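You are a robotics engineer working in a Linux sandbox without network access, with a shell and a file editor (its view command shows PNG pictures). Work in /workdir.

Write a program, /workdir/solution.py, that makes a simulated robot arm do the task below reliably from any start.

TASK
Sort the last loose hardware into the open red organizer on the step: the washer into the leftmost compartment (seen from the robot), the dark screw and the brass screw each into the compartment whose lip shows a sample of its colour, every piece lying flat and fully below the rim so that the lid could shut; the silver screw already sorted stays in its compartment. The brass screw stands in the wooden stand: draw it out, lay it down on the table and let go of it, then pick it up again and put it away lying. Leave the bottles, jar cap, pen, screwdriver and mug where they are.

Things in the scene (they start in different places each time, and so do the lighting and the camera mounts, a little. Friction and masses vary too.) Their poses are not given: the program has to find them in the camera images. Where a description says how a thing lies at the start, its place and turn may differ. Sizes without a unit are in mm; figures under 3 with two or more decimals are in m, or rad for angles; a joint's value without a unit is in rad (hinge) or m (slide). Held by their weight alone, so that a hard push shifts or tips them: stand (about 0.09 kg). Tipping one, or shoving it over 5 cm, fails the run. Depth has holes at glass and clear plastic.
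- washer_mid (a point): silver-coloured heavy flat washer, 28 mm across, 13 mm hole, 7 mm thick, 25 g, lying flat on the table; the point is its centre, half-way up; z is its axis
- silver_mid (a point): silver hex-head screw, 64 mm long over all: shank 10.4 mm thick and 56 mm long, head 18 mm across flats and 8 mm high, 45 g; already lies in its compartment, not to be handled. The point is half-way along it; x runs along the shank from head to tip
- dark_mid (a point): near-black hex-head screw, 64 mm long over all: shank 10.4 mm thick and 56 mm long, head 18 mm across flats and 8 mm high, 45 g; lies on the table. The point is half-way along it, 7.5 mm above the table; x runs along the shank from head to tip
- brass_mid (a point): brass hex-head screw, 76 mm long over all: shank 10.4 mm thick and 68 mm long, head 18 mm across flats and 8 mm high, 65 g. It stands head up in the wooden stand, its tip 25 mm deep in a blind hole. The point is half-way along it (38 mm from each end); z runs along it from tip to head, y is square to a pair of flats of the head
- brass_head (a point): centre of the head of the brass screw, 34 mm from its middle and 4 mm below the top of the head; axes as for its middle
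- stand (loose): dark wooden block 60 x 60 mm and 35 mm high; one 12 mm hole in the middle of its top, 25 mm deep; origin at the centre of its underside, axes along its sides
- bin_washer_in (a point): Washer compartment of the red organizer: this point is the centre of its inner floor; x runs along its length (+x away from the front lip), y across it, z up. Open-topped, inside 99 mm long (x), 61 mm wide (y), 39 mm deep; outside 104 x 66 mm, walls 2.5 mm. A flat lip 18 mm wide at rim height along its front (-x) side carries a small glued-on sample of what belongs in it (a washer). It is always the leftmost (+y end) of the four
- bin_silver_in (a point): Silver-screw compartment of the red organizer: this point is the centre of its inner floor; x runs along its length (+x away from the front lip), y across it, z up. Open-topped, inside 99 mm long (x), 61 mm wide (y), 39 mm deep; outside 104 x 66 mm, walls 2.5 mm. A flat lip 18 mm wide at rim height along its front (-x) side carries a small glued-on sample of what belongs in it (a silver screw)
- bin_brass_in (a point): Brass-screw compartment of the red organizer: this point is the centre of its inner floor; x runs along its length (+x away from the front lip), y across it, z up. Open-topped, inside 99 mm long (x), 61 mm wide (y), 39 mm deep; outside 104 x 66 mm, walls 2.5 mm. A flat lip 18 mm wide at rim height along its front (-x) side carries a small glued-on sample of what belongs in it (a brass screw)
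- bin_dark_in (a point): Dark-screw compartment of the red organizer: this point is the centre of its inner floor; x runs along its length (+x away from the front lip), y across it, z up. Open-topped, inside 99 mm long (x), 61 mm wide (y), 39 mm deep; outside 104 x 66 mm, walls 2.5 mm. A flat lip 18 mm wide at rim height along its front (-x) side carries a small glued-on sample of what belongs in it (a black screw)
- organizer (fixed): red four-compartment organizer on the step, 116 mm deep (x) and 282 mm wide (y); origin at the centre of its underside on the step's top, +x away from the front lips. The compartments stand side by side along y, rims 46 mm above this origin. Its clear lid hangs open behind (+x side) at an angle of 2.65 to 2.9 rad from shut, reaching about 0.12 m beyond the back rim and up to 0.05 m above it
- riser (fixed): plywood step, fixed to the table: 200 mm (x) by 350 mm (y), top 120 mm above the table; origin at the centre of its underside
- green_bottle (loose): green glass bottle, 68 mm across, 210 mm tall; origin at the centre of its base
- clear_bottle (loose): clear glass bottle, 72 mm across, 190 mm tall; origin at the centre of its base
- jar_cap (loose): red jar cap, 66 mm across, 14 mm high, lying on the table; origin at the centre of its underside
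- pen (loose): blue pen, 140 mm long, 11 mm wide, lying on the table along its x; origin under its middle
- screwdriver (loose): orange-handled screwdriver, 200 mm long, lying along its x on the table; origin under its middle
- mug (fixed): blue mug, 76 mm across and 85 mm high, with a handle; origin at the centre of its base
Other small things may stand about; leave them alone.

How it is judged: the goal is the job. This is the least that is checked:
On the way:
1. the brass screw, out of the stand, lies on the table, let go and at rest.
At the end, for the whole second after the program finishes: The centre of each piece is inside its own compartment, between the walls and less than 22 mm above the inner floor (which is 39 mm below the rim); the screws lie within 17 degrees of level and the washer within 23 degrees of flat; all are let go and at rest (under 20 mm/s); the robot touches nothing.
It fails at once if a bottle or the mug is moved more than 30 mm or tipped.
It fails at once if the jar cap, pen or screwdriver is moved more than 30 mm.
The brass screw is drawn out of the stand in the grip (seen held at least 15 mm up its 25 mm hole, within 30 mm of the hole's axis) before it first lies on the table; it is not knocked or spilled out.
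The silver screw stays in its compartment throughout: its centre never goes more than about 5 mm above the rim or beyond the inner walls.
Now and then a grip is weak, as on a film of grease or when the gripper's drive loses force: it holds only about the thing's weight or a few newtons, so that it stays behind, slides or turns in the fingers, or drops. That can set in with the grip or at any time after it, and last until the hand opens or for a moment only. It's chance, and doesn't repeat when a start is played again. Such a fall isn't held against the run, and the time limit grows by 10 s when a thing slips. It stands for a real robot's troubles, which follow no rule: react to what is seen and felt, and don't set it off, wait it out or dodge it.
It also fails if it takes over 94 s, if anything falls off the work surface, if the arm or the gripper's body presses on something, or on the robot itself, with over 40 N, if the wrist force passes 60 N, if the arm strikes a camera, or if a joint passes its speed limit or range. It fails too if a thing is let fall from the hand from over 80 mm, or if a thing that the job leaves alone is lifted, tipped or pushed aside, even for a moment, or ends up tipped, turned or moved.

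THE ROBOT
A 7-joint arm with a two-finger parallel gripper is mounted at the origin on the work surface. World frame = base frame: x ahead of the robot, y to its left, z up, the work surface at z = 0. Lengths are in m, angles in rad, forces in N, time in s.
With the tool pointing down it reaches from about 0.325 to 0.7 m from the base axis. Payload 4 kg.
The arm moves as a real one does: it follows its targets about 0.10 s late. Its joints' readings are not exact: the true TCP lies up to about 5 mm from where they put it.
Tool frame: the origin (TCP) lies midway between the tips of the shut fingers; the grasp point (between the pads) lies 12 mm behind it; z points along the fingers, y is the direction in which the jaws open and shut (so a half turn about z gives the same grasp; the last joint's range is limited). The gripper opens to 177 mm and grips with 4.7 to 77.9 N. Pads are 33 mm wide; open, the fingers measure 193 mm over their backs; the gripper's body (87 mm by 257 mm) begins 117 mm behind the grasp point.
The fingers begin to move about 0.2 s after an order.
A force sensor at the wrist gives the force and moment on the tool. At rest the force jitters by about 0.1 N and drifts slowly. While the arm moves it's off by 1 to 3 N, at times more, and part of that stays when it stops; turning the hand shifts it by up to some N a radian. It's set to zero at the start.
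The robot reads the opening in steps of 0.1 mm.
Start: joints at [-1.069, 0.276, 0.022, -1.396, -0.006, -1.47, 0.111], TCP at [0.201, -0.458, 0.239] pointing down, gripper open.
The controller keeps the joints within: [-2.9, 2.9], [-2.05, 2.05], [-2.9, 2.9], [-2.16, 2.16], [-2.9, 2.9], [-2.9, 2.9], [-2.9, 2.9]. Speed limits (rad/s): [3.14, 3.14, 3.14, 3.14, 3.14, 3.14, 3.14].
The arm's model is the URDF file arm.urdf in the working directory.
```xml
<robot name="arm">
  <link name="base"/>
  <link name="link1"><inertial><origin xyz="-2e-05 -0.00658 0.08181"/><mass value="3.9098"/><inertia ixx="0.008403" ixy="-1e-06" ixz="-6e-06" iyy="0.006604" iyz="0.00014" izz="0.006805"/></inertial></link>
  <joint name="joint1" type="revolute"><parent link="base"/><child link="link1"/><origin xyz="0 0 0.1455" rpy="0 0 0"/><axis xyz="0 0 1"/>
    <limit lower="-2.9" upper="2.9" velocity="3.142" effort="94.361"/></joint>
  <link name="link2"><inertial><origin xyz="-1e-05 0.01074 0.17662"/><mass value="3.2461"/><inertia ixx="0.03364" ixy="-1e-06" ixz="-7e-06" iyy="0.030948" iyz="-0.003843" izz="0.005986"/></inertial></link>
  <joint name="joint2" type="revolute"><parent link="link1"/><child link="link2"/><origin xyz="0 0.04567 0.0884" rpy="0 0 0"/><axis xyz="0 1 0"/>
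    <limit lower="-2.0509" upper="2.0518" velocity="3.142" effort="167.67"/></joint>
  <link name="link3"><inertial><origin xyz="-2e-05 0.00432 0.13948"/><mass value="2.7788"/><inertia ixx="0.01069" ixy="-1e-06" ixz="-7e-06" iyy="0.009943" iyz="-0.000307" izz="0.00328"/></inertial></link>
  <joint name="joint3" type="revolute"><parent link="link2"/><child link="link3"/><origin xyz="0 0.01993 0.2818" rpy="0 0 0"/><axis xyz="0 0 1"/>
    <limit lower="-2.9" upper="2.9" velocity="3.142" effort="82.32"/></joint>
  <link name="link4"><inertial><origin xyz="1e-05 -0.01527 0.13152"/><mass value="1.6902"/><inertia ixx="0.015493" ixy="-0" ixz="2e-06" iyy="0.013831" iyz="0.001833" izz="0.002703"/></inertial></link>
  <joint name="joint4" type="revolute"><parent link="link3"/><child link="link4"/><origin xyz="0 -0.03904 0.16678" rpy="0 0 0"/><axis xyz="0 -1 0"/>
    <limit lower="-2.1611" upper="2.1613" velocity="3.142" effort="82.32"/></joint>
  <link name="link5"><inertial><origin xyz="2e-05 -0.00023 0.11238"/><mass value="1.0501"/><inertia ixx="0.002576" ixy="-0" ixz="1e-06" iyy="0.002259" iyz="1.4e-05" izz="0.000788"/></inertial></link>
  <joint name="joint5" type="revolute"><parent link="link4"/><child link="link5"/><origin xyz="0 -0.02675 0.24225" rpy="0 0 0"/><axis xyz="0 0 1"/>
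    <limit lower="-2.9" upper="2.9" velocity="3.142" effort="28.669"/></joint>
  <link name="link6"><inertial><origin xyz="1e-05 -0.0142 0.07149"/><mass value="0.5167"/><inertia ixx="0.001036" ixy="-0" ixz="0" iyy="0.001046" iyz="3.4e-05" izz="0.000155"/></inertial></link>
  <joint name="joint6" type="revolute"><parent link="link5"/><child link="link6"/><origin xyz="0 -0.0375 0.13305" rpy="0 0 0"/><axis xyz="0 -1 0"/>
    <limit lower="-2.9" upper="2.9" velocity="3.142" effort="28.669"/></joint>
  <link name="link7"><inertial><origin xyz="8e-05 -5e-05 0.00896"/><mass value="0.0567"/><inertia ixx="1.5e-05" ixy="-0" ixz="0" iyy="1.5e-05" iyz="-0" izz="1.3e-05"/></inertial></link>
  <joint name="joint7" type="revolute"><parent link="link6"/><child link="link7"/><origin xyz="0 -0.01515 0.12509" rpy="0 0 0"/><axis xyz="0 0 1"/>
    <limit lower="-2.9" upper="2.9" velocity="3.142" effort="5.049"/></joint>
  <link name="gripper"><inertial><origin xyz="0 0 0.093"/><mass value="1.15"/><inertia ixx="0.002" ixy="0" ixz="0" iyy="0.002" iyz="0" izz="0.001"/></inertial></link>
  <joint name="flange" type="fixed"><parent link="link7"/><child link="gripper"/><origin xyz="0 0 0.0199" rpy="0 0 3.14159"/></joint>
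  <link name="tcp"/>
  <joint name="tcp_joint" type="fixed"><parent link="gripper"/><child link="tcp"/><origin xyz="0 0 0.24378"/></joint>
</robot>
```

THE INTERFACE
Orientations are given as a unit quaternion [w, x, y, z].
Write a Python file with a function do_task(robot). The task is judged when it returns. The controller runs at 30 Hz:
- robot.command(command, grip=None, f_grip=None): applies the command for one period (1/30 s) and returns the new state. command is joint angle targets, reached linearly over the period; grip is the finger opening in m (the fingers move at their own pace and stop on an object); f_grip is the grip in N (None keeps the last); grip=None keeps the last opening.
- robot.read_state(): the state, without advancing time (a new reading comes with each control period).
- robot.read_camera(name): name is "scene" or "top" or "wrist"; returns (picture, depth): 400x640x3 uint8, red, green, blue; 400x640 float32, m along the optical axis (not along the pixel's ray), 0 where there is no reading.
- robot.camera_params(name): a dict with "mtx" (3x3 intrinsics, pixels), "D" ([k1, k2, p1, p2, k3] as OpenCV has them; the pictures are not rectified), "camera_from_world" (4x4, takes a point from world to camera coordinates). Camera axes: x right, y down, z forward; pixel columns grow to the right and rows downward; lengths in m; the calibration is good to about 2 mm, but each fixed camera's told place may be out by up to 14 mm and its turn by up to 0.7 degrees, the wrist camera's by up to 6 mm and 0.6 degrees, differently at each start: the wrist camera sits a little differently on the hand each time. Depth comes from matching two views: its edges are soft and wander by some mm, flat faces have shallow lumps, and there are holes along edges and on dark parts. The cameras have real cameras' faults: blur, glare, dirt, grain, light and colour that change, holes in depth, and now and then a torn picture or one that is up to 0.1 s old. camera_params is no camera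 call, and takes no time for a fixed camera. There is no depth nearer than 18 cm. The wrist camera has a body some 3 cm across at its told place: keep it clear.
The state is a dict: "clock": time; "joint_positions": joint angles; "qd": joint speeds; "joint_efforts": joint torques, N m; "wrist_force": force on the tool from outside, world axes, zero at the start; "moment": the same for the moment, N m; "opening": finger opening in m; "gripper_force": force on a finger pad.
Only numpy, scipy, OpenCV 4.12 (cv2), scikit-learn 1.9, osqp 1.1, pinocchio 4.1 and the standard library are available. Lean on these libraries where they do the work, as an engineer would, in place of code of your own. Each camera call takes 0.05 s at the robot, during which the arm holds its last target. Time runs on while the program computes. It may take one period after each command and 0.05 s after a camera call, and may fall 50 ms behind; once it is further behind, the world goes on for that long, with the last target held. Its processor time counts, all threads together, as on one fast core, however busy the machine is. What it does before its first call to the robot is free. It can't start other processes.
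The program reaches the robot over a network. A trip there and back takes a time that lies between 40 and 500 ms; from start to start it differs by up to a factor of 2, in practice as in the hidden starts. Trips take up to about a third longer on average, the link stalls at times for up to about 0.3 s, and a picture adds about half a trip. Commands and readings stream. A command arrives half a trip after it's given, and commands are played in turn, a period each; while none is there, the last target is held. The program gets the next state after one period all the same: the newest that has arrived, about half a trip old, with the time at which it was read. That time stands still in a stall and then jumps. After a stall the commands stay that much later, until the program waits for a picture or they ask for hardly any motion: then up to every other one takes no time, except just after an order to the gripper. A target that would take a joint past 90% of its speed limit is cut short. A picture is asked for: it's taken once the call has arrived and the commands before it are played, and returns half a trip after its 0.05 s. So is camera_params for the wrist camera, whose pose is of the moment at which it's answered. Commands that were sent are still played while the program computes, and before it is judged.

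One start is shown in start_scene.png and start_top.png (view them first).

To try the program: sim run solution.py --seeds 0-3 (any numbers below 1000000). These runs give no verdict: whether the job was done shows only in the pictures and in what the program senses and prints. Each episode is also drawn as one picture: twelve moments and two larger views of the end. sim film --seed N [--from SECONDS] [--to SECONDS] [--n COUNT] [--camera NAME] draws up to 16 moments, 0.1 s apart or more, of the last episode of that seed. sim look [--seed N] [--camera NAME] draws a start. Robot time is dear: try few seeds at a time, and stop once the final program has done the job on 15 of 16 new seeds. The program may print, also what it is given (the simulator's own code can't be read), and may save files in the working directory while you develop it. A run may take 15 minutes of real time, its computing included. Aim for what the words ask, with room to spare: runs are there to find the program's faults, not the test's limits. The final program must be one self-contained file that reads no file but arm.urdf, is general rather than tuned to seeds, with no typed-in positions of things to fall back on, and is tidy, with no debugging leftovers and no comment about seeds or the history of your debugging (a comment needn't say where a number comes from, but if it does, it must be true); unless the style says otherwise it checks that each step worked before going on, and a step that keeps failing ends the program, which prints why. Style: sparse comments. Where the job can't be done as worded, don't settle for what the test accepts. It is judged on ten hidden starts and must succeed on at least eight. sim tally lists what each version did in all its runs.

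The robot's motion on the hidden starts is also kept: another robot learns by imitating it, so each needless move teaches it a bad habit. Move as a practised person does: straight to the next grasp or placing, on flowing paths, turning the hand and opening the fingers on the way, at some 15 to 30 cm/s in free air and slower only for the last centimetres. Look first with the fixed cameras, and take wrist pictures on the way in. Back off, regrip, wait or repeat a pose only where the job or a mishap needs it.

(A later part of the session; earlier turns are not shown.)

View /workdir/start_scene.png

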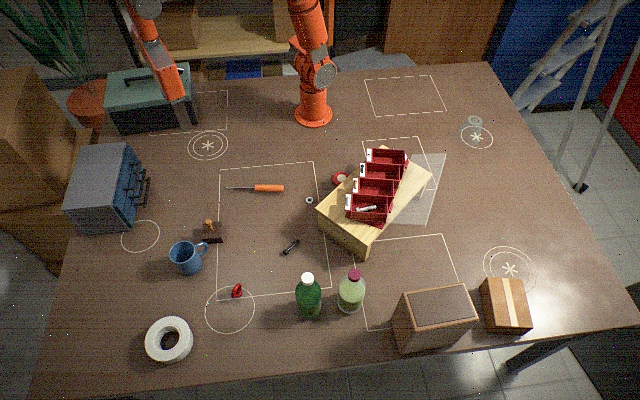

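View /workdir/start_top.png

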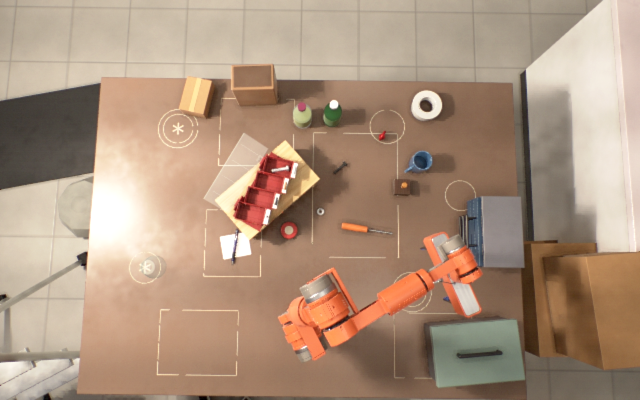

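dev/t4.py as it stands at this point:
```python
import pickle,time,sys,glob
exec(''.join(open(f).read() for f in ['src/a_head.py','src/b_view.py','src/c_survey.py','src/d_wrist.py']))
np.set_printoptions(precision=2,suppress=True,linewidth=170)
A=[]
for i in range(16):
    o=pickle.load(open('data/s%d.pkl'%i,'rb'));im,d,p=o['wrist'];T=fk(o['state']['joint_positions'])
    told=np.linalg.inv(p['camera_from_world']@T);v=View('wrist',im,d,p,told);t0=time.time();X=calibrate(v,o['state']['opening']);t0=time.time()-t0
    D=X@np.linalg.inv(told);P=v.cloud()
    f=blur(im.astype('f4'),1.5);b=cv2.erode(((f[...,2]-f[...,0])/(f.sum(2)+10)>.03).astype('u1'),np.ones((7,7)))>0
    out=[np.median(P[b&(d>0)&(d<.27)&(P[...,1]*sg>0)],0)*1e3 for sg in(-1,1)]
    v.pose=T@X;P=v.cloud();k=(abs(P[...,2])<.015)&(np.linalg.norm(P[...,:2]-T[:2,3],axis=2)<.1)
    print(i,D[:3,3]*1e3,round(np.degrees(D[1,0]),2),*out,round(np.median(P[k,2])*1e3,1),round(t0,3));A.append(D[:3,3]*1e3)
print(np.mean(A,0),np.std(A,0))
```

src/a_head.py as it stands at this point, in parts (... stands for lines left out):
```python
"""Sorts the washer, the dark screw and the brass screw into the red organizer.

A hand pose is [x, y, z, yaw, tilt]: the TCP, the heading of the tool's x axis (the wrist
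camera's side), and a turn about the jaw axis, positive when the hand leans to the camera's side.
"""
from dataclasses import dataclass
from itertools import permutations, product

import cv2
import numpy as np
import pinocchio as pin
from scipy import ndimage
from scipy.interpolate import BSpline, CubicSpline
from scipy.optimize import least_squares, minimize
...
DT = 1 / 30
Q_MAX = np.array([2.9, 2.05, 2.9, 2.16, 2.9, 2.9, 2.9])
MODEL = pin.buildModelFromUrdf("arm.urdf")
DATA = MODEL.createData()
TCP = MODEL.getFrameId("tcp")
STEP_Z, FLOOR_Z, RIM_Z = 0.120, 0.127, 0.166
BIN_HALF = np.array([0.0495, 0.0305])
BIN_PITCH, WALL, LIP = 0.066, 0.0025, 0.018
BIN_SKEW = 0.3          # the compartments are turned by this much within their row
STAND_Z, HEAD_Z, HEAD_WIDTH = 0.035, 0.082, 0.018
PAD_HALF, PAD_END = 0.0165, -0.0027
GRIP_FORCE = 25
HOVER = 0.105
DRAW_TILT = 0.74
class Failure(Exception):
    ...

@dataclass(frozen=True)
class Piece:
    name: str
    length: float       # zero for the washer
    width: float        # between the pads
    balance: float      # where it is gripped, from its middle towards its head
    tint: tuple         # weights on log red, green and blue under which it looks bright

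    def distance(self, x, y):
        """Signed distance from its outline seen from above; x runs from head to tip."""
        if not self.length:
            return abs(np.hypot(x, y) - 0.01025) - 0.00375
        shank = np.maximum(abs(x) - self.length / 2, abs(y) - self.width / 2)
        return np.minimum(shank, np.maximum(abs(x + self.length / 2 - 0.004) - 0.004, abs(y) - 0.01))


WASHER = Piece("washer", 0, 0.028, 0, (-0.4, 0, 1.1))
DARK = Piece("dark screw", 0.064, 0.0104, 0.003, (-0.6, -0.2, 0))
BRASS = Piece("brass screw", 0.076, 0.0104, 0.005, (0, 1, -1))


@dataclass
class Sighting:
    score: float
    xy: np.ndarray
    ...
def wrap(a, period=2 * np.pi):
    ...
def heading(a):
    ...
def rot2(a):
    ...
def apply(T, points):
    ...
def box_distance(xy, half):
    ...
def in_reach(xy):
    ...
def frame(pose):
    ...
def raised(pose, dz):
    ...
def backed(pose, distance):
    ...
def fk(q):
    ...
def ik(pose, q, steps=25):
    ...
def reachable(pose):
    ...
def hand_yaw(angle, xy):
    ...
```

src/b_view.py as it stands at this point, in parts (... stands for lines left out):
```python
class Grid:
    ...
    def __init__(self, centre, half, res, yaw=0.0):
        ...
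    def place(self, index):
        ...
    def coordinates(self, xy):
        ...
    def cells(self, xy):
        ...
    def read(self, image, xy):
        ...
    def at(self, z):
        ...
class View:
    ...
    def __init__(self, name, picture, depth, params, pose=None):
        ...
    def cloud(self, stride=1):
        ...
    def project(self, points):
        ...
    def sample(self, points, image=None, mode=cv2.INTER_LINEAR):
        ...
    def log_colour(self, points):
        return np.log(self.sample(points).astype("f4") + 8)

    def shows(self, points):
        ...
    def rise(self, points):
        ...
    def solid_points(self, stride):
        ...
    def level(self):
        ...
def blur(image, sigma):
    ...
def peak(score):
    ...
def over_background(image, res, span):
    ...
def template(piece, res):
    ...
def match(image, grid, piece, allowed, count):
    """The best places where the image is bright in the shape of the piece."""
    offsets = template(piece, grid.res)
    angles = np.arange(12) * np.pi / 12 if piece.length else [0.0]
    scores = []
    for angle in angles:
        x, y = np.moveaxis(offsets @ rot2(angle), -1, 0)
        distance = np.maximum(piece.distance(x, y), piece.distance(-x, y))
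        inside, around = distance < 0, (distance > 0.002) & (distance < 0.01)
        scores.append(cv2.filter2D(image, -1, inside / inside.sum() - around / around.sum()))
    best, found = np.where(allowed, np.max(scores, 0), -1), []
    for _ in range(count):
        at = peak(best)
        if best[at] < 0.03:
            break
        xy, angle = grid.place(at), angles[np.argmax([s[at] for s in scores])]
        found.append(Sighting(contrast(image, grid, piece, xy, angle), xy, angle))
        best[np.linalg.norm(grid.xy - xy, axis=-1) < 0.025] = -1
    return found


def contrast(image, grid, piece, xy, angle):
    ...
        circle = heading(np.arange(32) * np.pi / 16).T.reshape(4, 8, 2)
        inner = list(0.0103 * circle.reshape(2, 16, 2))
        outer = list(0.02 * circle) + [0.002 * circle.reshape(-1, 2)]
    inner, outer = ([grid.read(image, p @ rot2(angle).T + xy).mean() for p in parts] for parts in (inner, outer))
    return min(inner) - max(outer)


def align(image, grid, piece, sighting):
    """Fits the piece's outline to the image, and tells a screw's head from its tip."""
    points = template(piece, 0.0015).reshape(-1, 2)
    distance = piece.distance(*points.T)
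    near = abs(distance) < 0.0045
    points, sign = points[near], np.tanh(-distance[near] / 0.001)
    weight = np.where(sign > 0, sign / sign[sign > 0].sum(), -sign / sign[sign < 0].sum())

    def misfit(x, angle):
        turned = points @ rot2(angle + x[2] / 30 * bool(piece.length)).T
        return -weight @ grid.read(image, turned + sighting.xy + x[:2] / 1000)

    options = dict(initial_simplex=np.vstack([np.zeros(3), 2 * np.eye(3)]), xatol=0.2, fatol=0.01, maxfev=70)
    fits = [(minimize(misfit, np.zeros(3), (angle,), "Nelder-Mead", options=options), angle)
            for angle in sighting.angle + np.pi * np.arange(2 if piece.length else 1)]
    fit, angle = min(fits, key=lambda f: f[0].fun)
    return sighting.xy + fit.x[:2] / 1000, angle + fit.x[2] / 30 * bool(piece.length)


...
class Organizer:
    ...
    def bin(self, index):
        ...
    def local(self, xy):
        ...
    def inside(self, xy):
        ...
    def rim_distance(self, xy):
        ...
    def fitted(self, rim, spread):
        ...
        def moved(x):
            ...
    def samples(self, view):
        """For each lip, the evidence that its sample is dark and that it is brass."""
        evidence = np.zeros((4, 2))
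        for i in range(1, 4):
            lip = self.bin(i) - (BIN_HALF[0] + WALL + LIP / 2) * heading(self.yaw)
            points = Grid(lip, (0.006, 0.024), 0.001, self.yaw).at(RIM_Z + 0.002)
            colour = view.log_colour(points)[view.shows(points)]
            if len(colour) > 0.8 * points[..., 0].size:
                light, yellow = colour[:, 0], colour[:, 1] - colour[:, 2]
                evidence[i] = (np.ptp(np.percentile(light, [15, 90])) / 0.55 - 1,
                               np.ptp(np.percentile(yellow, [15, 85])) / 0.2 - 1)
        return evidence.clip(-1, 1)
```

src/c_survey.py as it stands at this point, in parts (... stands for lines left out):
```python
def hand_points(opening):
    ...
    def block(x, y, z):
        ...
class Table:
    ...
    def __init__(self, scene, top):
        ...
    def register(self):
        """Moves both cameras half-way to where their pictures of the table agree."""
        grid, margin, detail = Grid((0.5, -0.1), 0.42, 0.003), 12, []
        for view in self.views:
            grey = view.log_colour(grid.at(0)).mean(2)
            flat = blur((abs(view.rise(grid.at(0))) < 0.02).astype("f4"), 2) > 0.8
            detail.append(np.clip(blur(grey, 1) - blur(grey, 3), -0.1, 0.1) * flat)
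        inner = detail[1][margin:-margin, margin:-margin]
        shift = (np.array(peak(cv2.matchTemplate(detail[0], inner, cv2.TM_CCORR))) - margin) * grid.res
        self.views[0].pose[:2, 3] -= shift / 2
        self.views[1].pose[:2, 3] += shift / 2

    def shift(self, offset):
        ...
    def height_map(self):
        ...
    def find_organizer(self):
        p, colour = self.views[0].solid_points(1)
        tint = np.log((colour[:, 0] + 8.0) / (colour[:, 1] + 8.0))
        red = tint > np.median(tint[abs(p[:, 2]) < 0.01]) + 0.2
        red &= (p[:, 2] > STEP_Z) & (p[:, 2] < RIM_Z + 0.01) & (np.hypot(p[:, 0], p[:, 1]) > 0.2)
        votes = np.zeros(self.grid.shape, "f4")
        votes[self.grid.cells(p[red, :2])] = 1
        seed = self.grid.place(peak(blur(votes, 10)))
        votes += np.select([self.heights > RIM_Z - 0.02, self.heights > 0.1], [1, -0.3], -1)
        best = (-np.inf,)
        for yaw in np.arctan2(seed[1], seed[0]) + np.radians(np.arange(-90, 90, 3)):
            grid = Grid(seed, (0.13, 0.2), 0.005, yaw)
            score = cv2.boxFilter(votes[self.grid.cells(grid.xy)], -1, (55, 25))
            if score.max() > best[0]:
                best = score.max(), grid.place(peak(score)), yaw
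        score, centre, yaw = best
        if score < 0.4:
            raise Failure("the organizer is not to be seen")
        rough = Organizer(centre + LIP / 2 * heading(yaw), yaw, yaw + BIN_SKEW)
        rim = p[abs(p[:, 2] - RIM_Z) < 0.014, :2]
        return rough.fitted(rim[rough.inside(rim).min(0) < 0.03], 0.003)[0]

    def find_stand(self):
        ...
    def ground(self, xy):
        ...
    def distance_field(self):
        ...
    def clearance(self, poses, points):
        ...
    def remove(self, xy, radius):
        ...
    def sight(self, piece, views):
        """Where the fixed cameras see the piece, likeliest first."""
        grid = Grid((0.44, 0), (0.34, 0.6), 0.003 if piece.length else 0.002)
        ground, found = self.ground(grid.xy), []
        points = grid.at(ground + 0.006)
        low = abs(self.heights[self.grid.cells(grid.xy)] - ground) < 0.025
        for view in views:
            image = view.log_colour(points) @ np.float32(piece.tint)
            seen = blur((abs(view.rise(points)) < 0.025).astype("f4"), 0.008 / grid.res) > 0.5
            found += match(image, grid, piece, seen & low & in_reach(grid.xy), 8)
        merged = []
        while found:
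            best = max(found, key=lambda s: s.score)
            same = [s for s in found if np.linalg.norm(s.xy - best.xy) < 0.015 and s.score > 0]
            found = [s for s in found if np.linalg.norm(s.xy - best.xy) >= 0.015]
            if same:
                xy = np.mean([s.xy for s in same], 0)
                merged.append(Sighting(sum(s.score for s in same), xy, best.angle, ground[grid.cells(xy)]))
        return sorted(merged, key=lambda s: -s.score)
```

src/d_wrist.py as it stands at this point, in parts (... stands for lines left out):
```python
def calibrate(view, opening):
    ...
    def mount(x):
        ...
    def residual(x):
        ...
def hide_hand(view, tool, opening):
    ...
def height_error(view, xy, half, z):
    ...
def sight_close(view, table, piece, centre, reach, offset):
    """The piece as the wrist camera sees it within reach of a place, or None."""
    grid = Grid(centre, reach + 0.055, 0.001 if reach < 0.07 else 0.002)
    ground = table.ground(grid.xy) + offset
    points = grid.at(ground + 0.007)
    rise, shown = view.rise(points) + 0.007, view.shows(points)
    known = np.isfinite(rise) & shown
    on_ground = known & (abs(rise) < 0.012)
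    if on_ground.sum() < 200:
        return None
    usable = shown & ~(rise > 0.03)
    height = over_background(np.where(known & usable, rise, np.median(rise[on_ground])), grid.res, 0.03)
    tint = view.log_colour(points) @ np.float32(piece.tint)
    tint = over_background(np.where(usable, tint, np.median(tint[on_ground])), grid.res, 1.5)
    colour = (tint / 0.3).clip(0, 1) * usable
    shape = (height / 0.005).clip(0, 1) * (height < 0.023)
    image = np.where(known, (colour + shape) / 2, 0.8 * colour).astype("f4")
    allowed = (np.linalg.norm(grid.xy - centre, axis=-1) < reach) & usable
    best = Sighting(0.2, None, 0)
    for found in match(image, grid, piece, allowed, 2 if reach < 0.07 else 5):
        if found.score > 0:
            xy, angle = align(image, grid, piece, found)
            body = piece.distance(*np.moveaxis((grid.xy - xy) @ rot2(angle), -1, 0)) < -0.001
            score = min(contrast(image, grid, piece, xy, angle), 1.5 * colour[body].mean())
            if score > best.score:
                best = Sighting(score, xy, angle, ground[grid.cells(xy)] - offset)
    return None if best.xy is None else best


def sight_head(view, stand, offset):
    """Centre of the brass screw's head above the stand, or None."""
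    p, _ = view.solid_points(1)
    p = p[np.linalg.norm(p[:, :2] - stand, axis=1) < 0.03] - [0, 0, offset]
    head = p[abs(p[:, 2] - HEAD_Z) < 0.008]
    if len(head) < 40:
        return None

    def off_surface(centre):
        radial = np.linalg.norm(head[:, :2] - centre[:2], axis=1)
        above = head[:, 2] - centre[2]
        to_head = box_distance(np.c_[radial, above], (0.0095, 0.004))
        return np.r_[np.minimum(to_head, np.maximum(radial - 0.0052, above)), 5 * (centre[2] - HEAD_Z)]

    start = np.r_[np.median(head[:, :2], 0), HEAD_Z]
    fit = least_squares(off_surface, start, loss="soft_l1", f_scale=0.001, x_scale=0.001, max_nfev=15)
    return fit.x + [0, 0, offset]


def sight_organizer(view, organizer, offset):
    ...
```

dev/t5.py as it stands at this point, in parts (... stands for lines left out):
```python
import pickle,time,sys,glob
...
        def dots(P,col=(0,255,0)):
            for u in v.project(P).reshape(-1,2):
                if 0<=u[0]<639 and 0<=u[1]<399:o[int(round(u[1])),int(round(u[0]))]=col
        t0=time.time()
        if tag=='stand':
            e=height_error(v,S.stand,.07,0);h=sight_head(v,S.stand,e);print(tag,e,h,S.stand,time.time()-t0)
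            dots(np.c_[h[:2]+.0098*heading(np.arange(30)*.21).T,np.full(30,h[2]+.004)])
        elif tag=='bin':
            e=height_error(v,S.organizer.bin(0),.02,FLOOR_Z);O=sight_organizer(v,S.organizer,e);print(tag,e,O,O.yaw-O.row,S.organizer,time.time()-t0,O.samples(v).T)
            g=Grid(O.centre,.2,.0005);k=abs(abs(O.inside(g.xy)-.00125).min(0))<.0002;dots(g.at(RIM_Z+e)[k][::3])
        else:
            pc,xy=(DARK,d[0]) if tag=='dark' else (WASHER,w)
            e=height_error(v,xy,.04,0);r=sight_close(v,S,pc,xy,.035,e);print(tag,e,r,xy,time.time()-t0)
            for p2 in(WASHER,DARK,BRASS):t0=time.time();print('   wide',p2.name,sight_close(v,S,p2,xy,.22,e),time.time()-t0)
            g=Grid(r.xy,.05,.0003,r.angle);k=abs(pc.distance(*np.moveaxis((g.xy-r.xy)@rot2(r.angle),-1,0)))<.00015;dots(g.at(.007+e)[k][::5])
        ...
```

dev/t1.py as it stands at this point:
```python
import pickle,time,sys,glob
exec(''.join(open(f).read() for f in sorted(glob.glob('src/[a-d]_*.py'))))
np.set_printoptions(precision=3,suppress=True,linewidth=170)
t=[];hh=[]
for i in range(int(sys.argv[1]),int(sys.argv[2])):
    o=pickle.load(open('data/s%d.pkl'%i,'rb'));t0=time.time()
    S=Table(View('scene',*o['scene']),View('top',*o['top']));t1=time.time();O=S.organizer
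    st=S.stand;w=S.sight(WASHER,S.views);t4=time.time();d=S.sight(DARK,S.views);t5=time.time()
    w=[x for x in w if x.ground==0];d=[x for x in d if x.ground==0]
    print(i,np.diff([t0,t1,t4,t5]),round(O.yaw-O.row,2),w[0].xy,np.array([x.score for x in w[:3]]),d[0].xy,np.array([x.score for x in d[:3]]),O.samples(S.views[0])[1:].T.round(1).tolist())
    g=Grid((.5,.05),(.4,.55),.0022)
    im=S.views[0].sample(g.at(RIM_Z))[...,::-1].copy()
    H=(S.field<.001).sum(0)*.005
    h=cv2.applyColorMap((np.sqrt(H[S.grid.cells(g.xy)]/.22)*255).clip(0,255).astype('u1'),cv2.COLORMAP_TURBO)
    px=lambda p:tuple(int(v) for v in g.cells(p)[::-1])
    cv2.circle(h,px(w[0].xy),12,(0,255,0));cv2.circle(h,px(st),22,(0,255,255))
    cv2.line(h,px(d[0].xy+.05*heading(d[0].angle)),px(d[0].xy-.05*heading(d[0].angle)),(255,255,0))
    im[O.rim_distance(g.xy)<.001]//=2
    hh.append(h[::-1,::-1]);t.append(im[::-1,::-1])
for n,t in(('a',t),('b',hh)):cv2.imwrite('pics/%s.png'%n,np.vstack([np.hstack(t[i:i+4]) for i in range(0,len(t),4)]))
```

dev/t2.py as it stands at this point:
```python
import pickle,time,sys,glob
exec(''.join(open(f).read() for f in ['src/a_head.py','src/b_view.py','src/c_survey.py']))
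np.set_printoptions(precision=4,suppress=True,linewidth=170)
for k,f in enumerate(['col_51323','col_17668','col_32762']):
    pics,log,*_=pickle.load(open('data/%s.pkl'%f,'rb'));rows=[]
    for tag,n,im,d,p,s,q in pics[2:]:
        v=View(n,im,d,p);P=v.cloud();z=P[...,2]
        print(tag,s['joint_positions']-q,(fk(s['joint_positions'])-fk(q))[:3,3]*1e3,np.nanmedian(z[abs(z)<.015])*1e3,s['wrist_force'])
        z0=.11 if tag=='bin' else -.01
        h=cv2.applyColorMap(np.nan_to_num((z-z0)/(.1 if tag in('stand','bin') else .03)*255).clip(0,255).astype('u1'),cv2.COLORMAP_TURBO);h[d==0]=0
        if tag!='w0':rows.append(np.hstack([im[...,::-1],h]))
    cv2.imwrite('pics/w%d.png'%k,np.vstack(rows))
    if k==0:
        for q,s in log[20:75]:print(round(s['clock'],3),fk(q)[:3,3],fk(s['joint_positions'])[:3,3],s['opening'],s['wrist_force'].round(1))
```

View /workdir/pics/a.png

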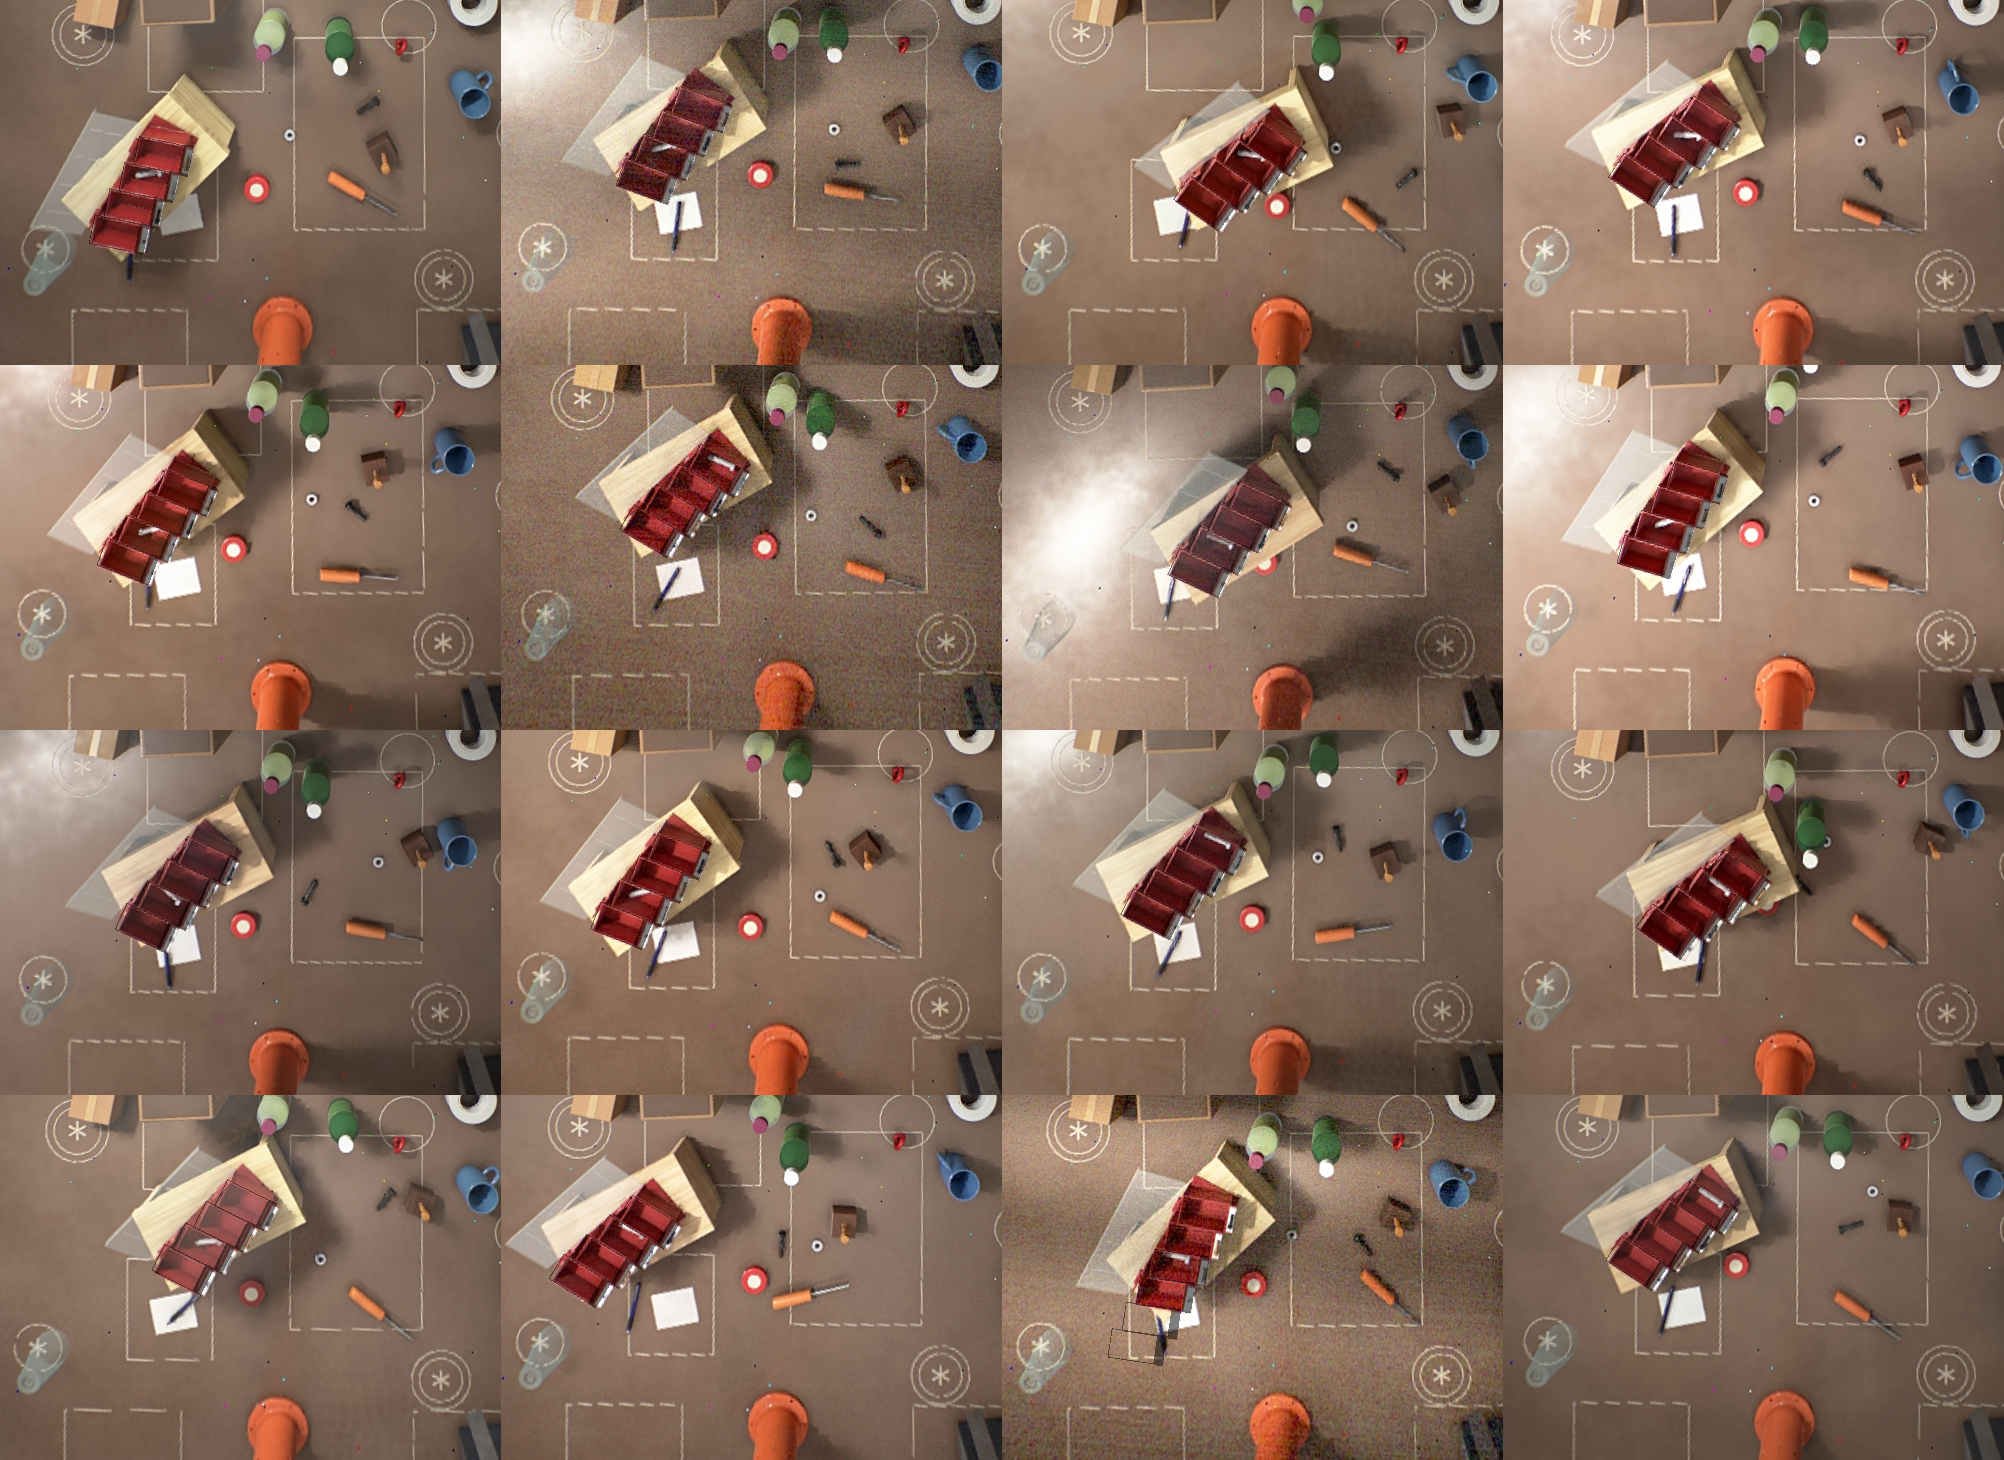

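```bash
cd /workdir; python - <<'E'
def sub(f,a,b):
    s=open(f).read();assert a in s,(f,a);open(f,'w').write(s.replace(a,b))
A,B,C,D=['src/'+x for x in('a_head.py','b_view.py','c_survey.py','d_wrist.py')]
sub(A,"from itertools","from typing import Callable\nfrom itertools")
sub(A,"from typing import Callable\nfrom itertools import permutations, product","from itertools import permutations, product\nfrom typing import Callable")
sub(A,"    tint: tuple         # weights on log red, green and blue under which it looks bright","    tint: Callable      # of log red, green and blue; higher on the piece than around it")
sub(A,"(-0.4, 0, 1.1))","lambda r, g, b: 1.1 * b - 0.4 * r)")
sub(A,"(-0.6, -0.2, 0))","lambda r, g, b: -np.maximum(r, b))")
sub(A,"(0, 1, -1))","lambda r, g, b: g - b)")
sub(B,'''        return np.log(self.sample(points).astype("f4") + 8)''','''        return np.log(np.array(cv2.split(self.sample(points)), "f4") + 8)''')
sub(B,'''            colour = view.log_colour(points)[view.shows(points)]
            if len(colour) > 0.8 * points[..., 0].size:
                light, yellow = colour[:, 0], colour[:, 1] - colour[:, 2]
                evidence[i] = (np.ptp(np.percentile(light, [15, 90])) / 0.55 - 1,
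                               np.ptp(np.percentile(yellow, [15, 85])) / 0.2 - 1)''','''            shown = view.shows(points)
            if shown.mean() > 0.8:
                red, green, blue = view.log_colour(points)[:, shown]
                evidence[i] = (np.ptp(np.percentile(red, [15, 90])) / 0.55 - 1,
                               np.ptp(np.percentile(green - blue, [15, 85])) / 0.2 - 1)''')
sub(B,'''        xy, angle = grid.place(at), angles[np.argmax([s[at] for s in scores])]
''','''        xy, angle = align(image, grid, piece, grid.place(at), angles[np.argmax([s[at] for s in scores])])
''')
sub(B,"grid.xy - xy, axis=-1) < 0.025] = -1","grid.xy - grid.place(at), axis=-1) < 0.025] = -1")
sub(B,"        if best[at] < 0.03:\n            break\n","        if best[at] < 0.04:\n            break\n")
sub(B,"def align(image, grid, piece, sighting):","def align(image, grid, piece, xy, angle):")
sub(B,"turned + sighting.xy +","turned + xy +")
sub(B,'''(angle,), "Nelder-Mead", options=options), angle)
            for angle in sighting.angle + np.pi''','''(start,), "Nelder-Mead", options=options), start)
            for start in angle + np.pi''')
sub(B,"return sighting.xy + fit","return xy + fit")
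sub(B,"maxfev=70","maxfev=50")
sub(C,"grey = view.log_colour(grid.at(0)).mean(2)","grey = view.log_colour(grid.at(0)).mean(0)")
sub(C,"Grid(seed, (0.13, 0.2), 0.005, yaw)","Grid(seed, (0.14, 0.26), 0.005, yaw)")
sub(C,"-1, (55, 25))","-1, (55, 25), borderType=cv2.BORDER_CONSTANT)")
sub(C,"image = view.log_colour(points) @ np.float32(piece.tint)","image = over_background(piece.tint(*view.log_colour(points)), grid.res, 2).clip(0)")
sub(C,"in_reach(grid.xy), 8)","in_reach(grid.xy), 5)")
sub(D,"view.log_colour(points) @ np.float32(piece.tint)","piece.tint(*view.log_colour(points))")
s=open(D).read();a=s.index("    best = Sighting(0.2");b=s.index("def sight_head")
s=s[:a]+'''    sightings = []
    for found in match(image, grid, piece, allowed, 2 if reach < 0.07 else 4):
        distance = piece.distance(*np.moveaxis((grid.xy - found.xy) @ rot2(found.angle), -1, 0))
        beside = (distance > 0) & (distance < 0.004)
        if np.mean(rise[beside] > 0.02) < 0.2:
            found.score = min(found.score, 1.5 * colour[distance < -0.001].mean())
            found.ground = ground[grid.cells(found.xy)] - offset
            sightings.append(found)
    return max((s for s in sightings if s.score > 0.3), key=lambda s: s.score, default=None)


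'''+s[b:]
open(D,'w').write(s)
sub('dev/t5.py',"            g=Grid(r.xy","            if r:g=Grid(r.xy")
sub('dev/t1.py',",O.samples(S.views[0])[1:].T.round(1).tolist()",",O.centre")
E
export OMP_NUM_THREADS=1; python dev/t1.py 0 16; python dev/t5.py | sed 's/np.float[0-9]*//g'
```

View /workdir/pics/c.png

```text
0 [0.306 0.198 0.23 ] 0.31 [ 0.498 -0.019] [1.023] [0.159 0.394] [1.077 0.741 0.373] [0.474 0.3  ]
1 [0.181 0.167 0.231] 0.31 [ 0.516 -0.135] [1.13] [0.298 0.266] [2.115 1.158 0.469] [0.585 0.23 ]
2 [0.162 0.168 0.236] 0.3 [ 0.463 -0.14 ] [1.011] [0.253 0.25 ] [1.819 0.488 0.411] [0.52  0.085]
3 [0.159 0.16  0.222] 0.3 [ 0.483 -0.199] [1.209] [0.284 0.279] [1.704 1.189] [0.573 0.233]
4 [0.173 0.172 0.225] 0.34 [ 0.498 -0.079] [1.177] [ 0.468 -0.196] [2.519 0.675 0.54 ] [0.548 0.265]
5 [0.168 0.163 0.225] 0.3 [ 0.459 -0.074] [1.099] [0.297 0.283] [1.348 0.728 0.208] [0.608 0.207]
6 [0.162 0.166 0.238] 0.3 [ 0.433 -0.18 ] [1.166] [ 0.579 -0.274] [1.807 0.269 0.205] [0.522 0.111]
7 [0.147 0.166 0.221] 0.31 [ 0.489 -0.077] [1.226] [0.227 0.275] [1.83  1.139 0.35 ] [0.564 0.238]
8 [0.169 0.183 0.23 ] 0.31 [ 0.509 -0.249] [1.185] [ 0.432 -0.074] [0.669 0.635 0.256] [0.544 0.222]
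9 [0.156 0.165 0.229] 0.3 [ 0.416 -0.102] [1.135] [ 0.528 -0.135] [1.339 0.661 0.318] [0.551 0.283]
10 [0.166 0.169 0.216] 0.31 [ 0.519 -0.091] [1.275] [ 0.569 -0.147] [1.003 0.592 0.417] [0.571 0.211]
11 [0.182 0.199 0.237] 0.3 [ 0.563 -0.113] [0.438] [0.229 0.212] [0.64  0.571 0.039] [0.523 0.17 ]
12 [0.161 0.16  0.223] 0.31 [ 0.427 -0.104] [1.155] [0.289 0.259] [3.154 0.838] [0.593 0.139]
13 [0.171 0.18  0.23 ] 0.3 [ 0.456 -0.092] [1.154] [ 0.46  -0.002] [2.222 0.476 0.369] [0.563 0.361]
14 [0.151 0.183 0.233] 0.31 [ 0.485 -0.024] [0.908] [ 0.463 -0.209] [1.86  0.361 0.108] [0.553 0.208]
15 [0.158 0.161 0.226] 0.32 [ 0.599 -0.225] [1.145] [ 0.509 -0.172] [1.728 0.304 0.149] [0.599 0.238]
stand -0.0023541887768530716 [ 0.5314 -0.2975  0.08  ] [ 0.54 -0.3 ] 0.01962757110595703
dark -0.003374652973887801 Sighting(score=(0.9201501), xy=array([ 0.419 , -0.1661]), angle=(4.7901135581717815), ground=(0.0)) [ 0.429 -0.171] 0.048996925354003906
   wide washer Sighting(score=(0.95352304), xy=array([ 0.509, -0.132]), angle=(0.0), ground=(0.0)) 0.046941280364990234
   wide dark screw Sighting(score=(0.92237985), xy=array([ 0.4191, -0.1665]), angle=(4.792848347490036), ground=(0.0)) 0.11221146583557129
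   wide brass screw None 0.1300647258758545
washer -0.0037236524361762735 Sighting(score=(0.876647), xy=array([ 0.5083, -0.1295]), angle=(0.0), ground=(0.0)) [ 0.516 -0.136] 0.015274286270141602
   wide washer Sighting(score=(0.89499766), xy=array([ 0.5084, -0.1295]), angle=(0.0), ground=(0.0)) 0.04625749588012695
   wide dark screw None 0.11666655540466309
   wide brass screw None 0.12398076057434082
bin -0.004360683634272303 Organizer(centre=array([0.5745, 0.2316]), row=(0.9264802054045311), yaw=(1.2330721408451026)) 0.3065919354405715 Organizer(centre=array([0.5854, 0.2304]), row=(0.9324749405390511), yaw=(1.2378251252928043)) 0.020170211791992188 [[ 0.      0.      0.5359 -0.5594]
 [ 0.      0.     -0.6577  1.    ]]
stand -0.001567915906497159 [ 0.4654 -0.2587  0.0807] [ 0.47 -0.26] 0.016955852508544922
dark -0.0042157277383514 None [ 0.573 -0.225] 0.04657721519470215
   wide washer Sighting(score=(0.8680773), xy=array([ 0.4978, -0.02  ]), angle=(0.0), ground=(0.0)) 0.04367876052856445
   wide dark screw None 0.109130859375
   wide brass screw Sighting(score=(0.4757444), xy=array([ 0.4331, -0.2792]), angle=(3.705131736178828), ground=(0.0)) 0.11536455154418945
washer -0.0037110383747283185 Sighting(score=(0.88677096), xy=array([ 0.496, -0.018]), angle=(0.0), ground=(0.0)) [ 0.498 -0.02 ] 0.018290996551513672
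   wide washer Sighting(score=(0.9022294), xy=array([ 0.496, -0.018]), angle=(0.0), ground=(0.0)) 0.04438352584838867
   wide dark screw None 0.11016392707824707
   wide brass screw None 0.1277146339416504
bin -0.0038468595743097423 Organizer(centre=array([0.4713, 0.2991]), row=(1.0646304237959647), yaw=(1.3759389123527836)) 0.3113084885568189 Organizer(centre=array([0.4731, 0.2995]), row=(1.055964423495339), yaw=(1.380851304619258)) 0.023247957229614258 [[ 0.      0.     -0.2871 -0.0686]
 [ 0.      0.     -0.6032  0.4198]]
stand -0.0014512976661326558 [ 0.542  -0.2224  0.0806] [ 0.55 -0.22] 0.01849508285522461
dark -0.0022034672167206846 Sighting(score=(0.9362686), xy=array([ 0.525 , -0.1368]), angle=(0.4541832433403689), ground=(0.0)) [ 0.522 -0.141] 0.04710578918457031
   wide washer Sighting(score=(0.95594335), xy=array([ 0.4134, -0.106 ]), angle=(0.0), ground=(0.0)) 0.045133352279663086
   wide dark screw Sighting(score=(0.94035137), xy=array([ 0.5256, -0.1366]), angle=(0.4789319778055335), ground=(0.0)) 0.11432290077209473
   wide brass screw None 0.11861443519592285
washer -0.0017021179068145748 Sighting(score=(0.962748), xy=array([ 0.412, -0.105]), angle=(0.0), ground=(0.0)) [ 0.416 -0.102] 0.013776779174804688
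   wide washer Sighting(score=(0.93867713), xy=array([ 0.412 , -0.1055]), angle=(0.0), ground=(0.0)) 0.04359745979309082
   wide dark screw Sighting(score=(0.8153582), xy=array([ 0.5233, -0.1356]), angle=(0.4608223291030874), ground=(0.0)) 0.10983419418334961
   wide brass screw None 0.11947798728942871
bin -0.0027394263299941875 Organizer(centre=array([0.5443, 0.2765]), row=(0.9077308402602094), yaw=(1.214635616315696)) 0.3069047760554865 Organizer(centre=array([0.5493, 0.2797]), row=(0.9089830693325887), yaw=(1.2164980279033242)) 0.01972794532775879 [[ 0.      0.     -0.497   0.8541]
 [ 0.      0.      0.4658 -0.8013]]
```

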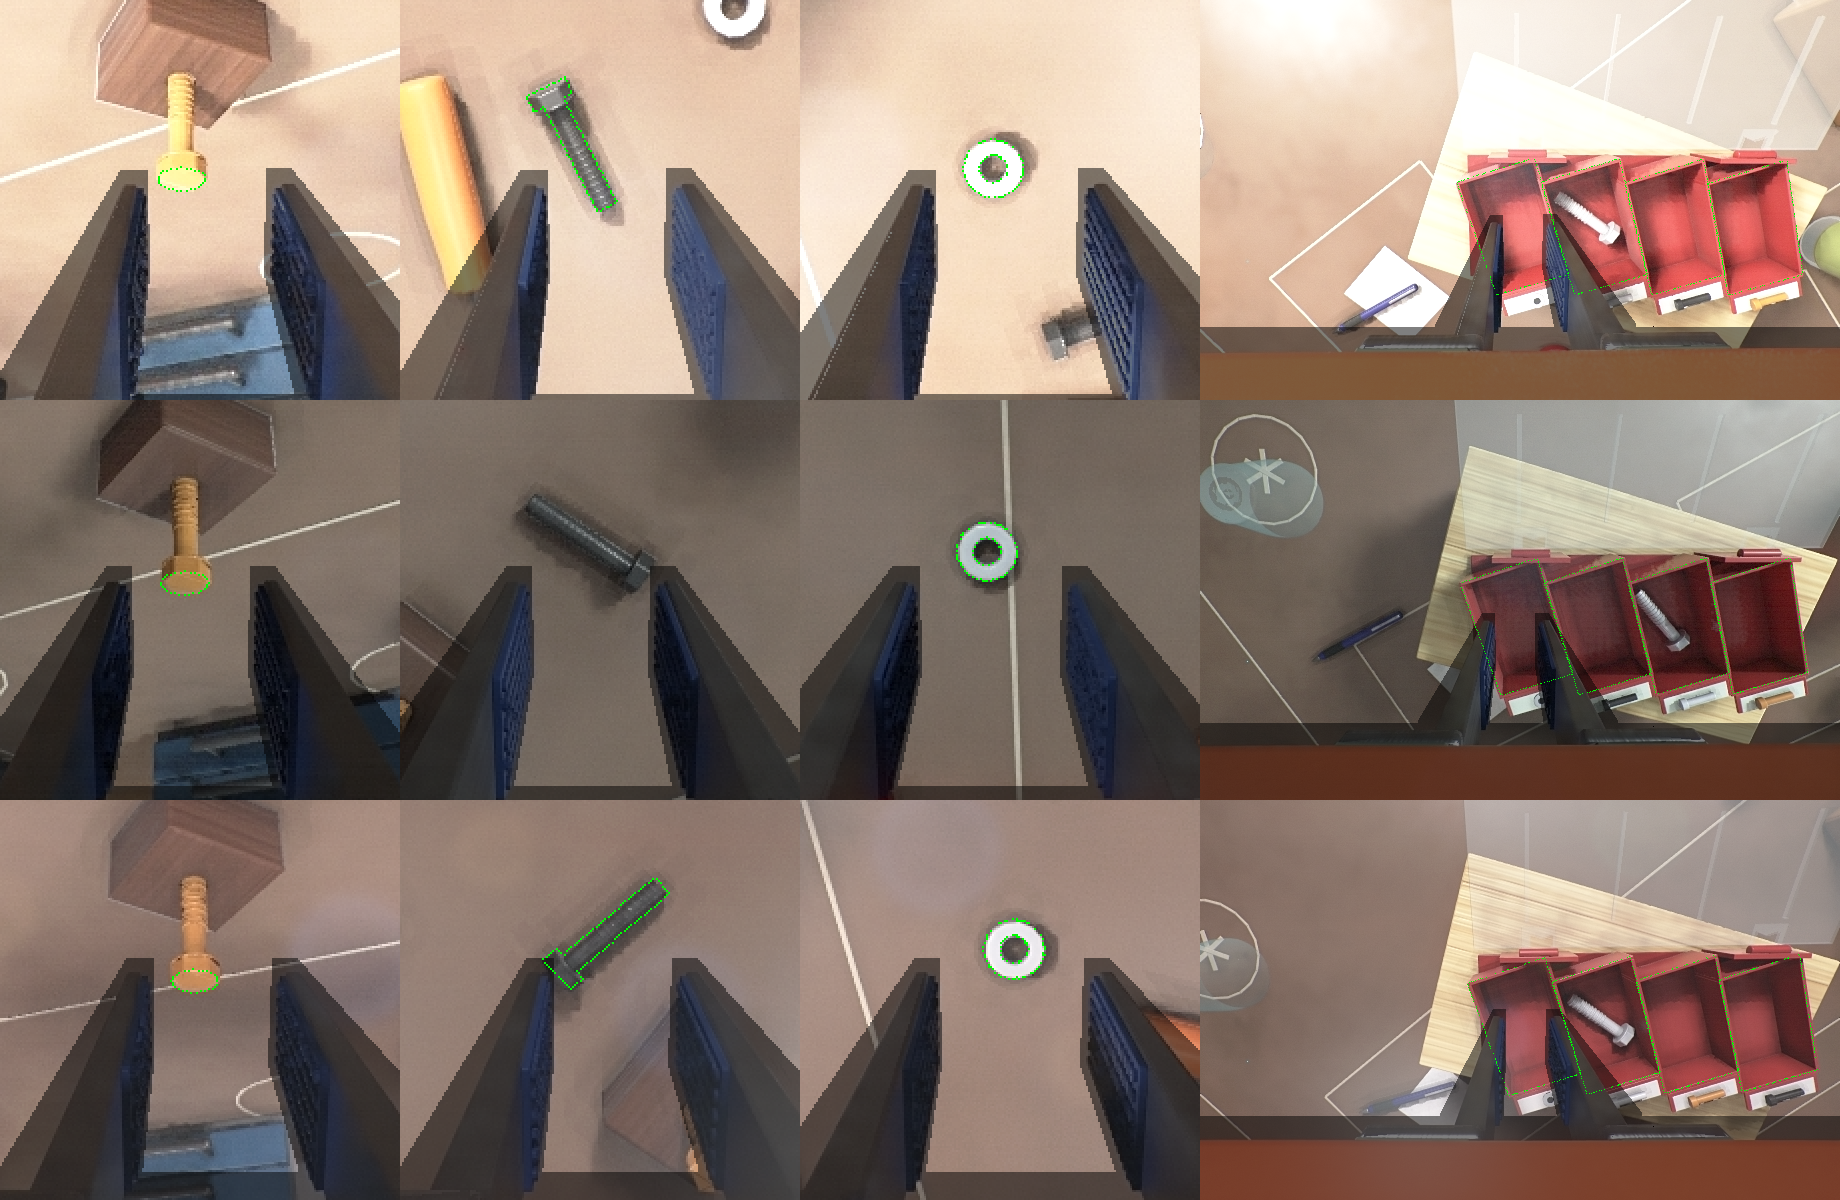

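```bash
cd /workdir; cat > dev/t6.py <<'E'
import pickle,time,sys,glob
exec(''.join(open(f).read() for f in sorted(glob.glob('src/[a-d]_*.py'))))
_m=match;IM=[]
def match(image,grid,piece,allowed,count):
    r=_m(image,grid,piece,allowed,count);print(r);IM.append(cv2.resize(cv2.cvtColor((image*255).astype('u1'),8),(400,400),interpolation=0));return r
rows=[]
for k,f in enumerate(['col_51323','col_17668','col_32762']):
    pics,log,c,yaw,st,w,d=pickle.load(open('data/%s.pkl'%f,'rb'))
    S=Table(View('scene',*pics[0][2:5]),View('top',*pics[1][2:5]))
    _,n,im,dp,p,s,q=pics[2];X=calibrate(View(n,im,dp,p,np.linalg.inv(p['camera_from_world']@fk(q))),s['opening']);row=[]
    for tag,n,im,dp,p,s,q in pics[3:]:
        T=fk(s['joint_positions']);v=View(n,im,dp,p,T@X);hide_hand(v,T,s['opening'])
        if tag=='dark':sight_close(v,S,DARK,d[0],.035,-.004)
        if tag=='bin':
            e=height_error(v,S.organizer.bin(0),.02,FLOOR_Z);O=sight_organizer(v,S.organizer,e)
            L=[v.sample(Grid(O.bin(i)-.061*heading(O.yaw),(.02,.04),.0002,O.yaw).at(RIM_Z+.002+e))[:200,:400,::-1].copy() for i in range(4)]
            for l in L:l[100,::4]=(0,255,0)
    rows.append(np.hstack([IM[-1],np.vstack(L[:2]),np.vstack(L[2:])]))
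cv2.imwrite('pics/c.png',np.vstack(rows))
E
python dev/t6.py
```

View /workdir/pics/c.png

```text
[Sighting(score=np.float32(0.9070427), xy=array([ 0.41891384, -0.16627248]), angle=np.float64(4.799901903128289), ground=0.0), Sighting(score=np.float32(0.3652075), xy=array([ 0.4202718, -0.1794591]), angle=np.float64(4.790332082827653), ground=0.0)]
[Sighting(score=np.float32(0.05403942), xy=array([ 0.57376642, -0.22128928]), angle=np.float64(2.165754329195932), ground=0.0), Sighting(score=np.float32(-0.09212774), xy=array([ 0.57305879, -0.25176334]), angle=np.float64(3.6227104023666756), ground=0.0)]
[Sighting(score=np.float32(0.93224293), xy=array([ 0.52497096, -0.13711196]), angle=np.float64(0.4742101762225146), ground=0.0), Sighting(score=np.float32(0.9089259), xy=array([ 0.52519468, -0.13618733]), angle=np.float64(0.48340864997628263), ground=0.0)]
```

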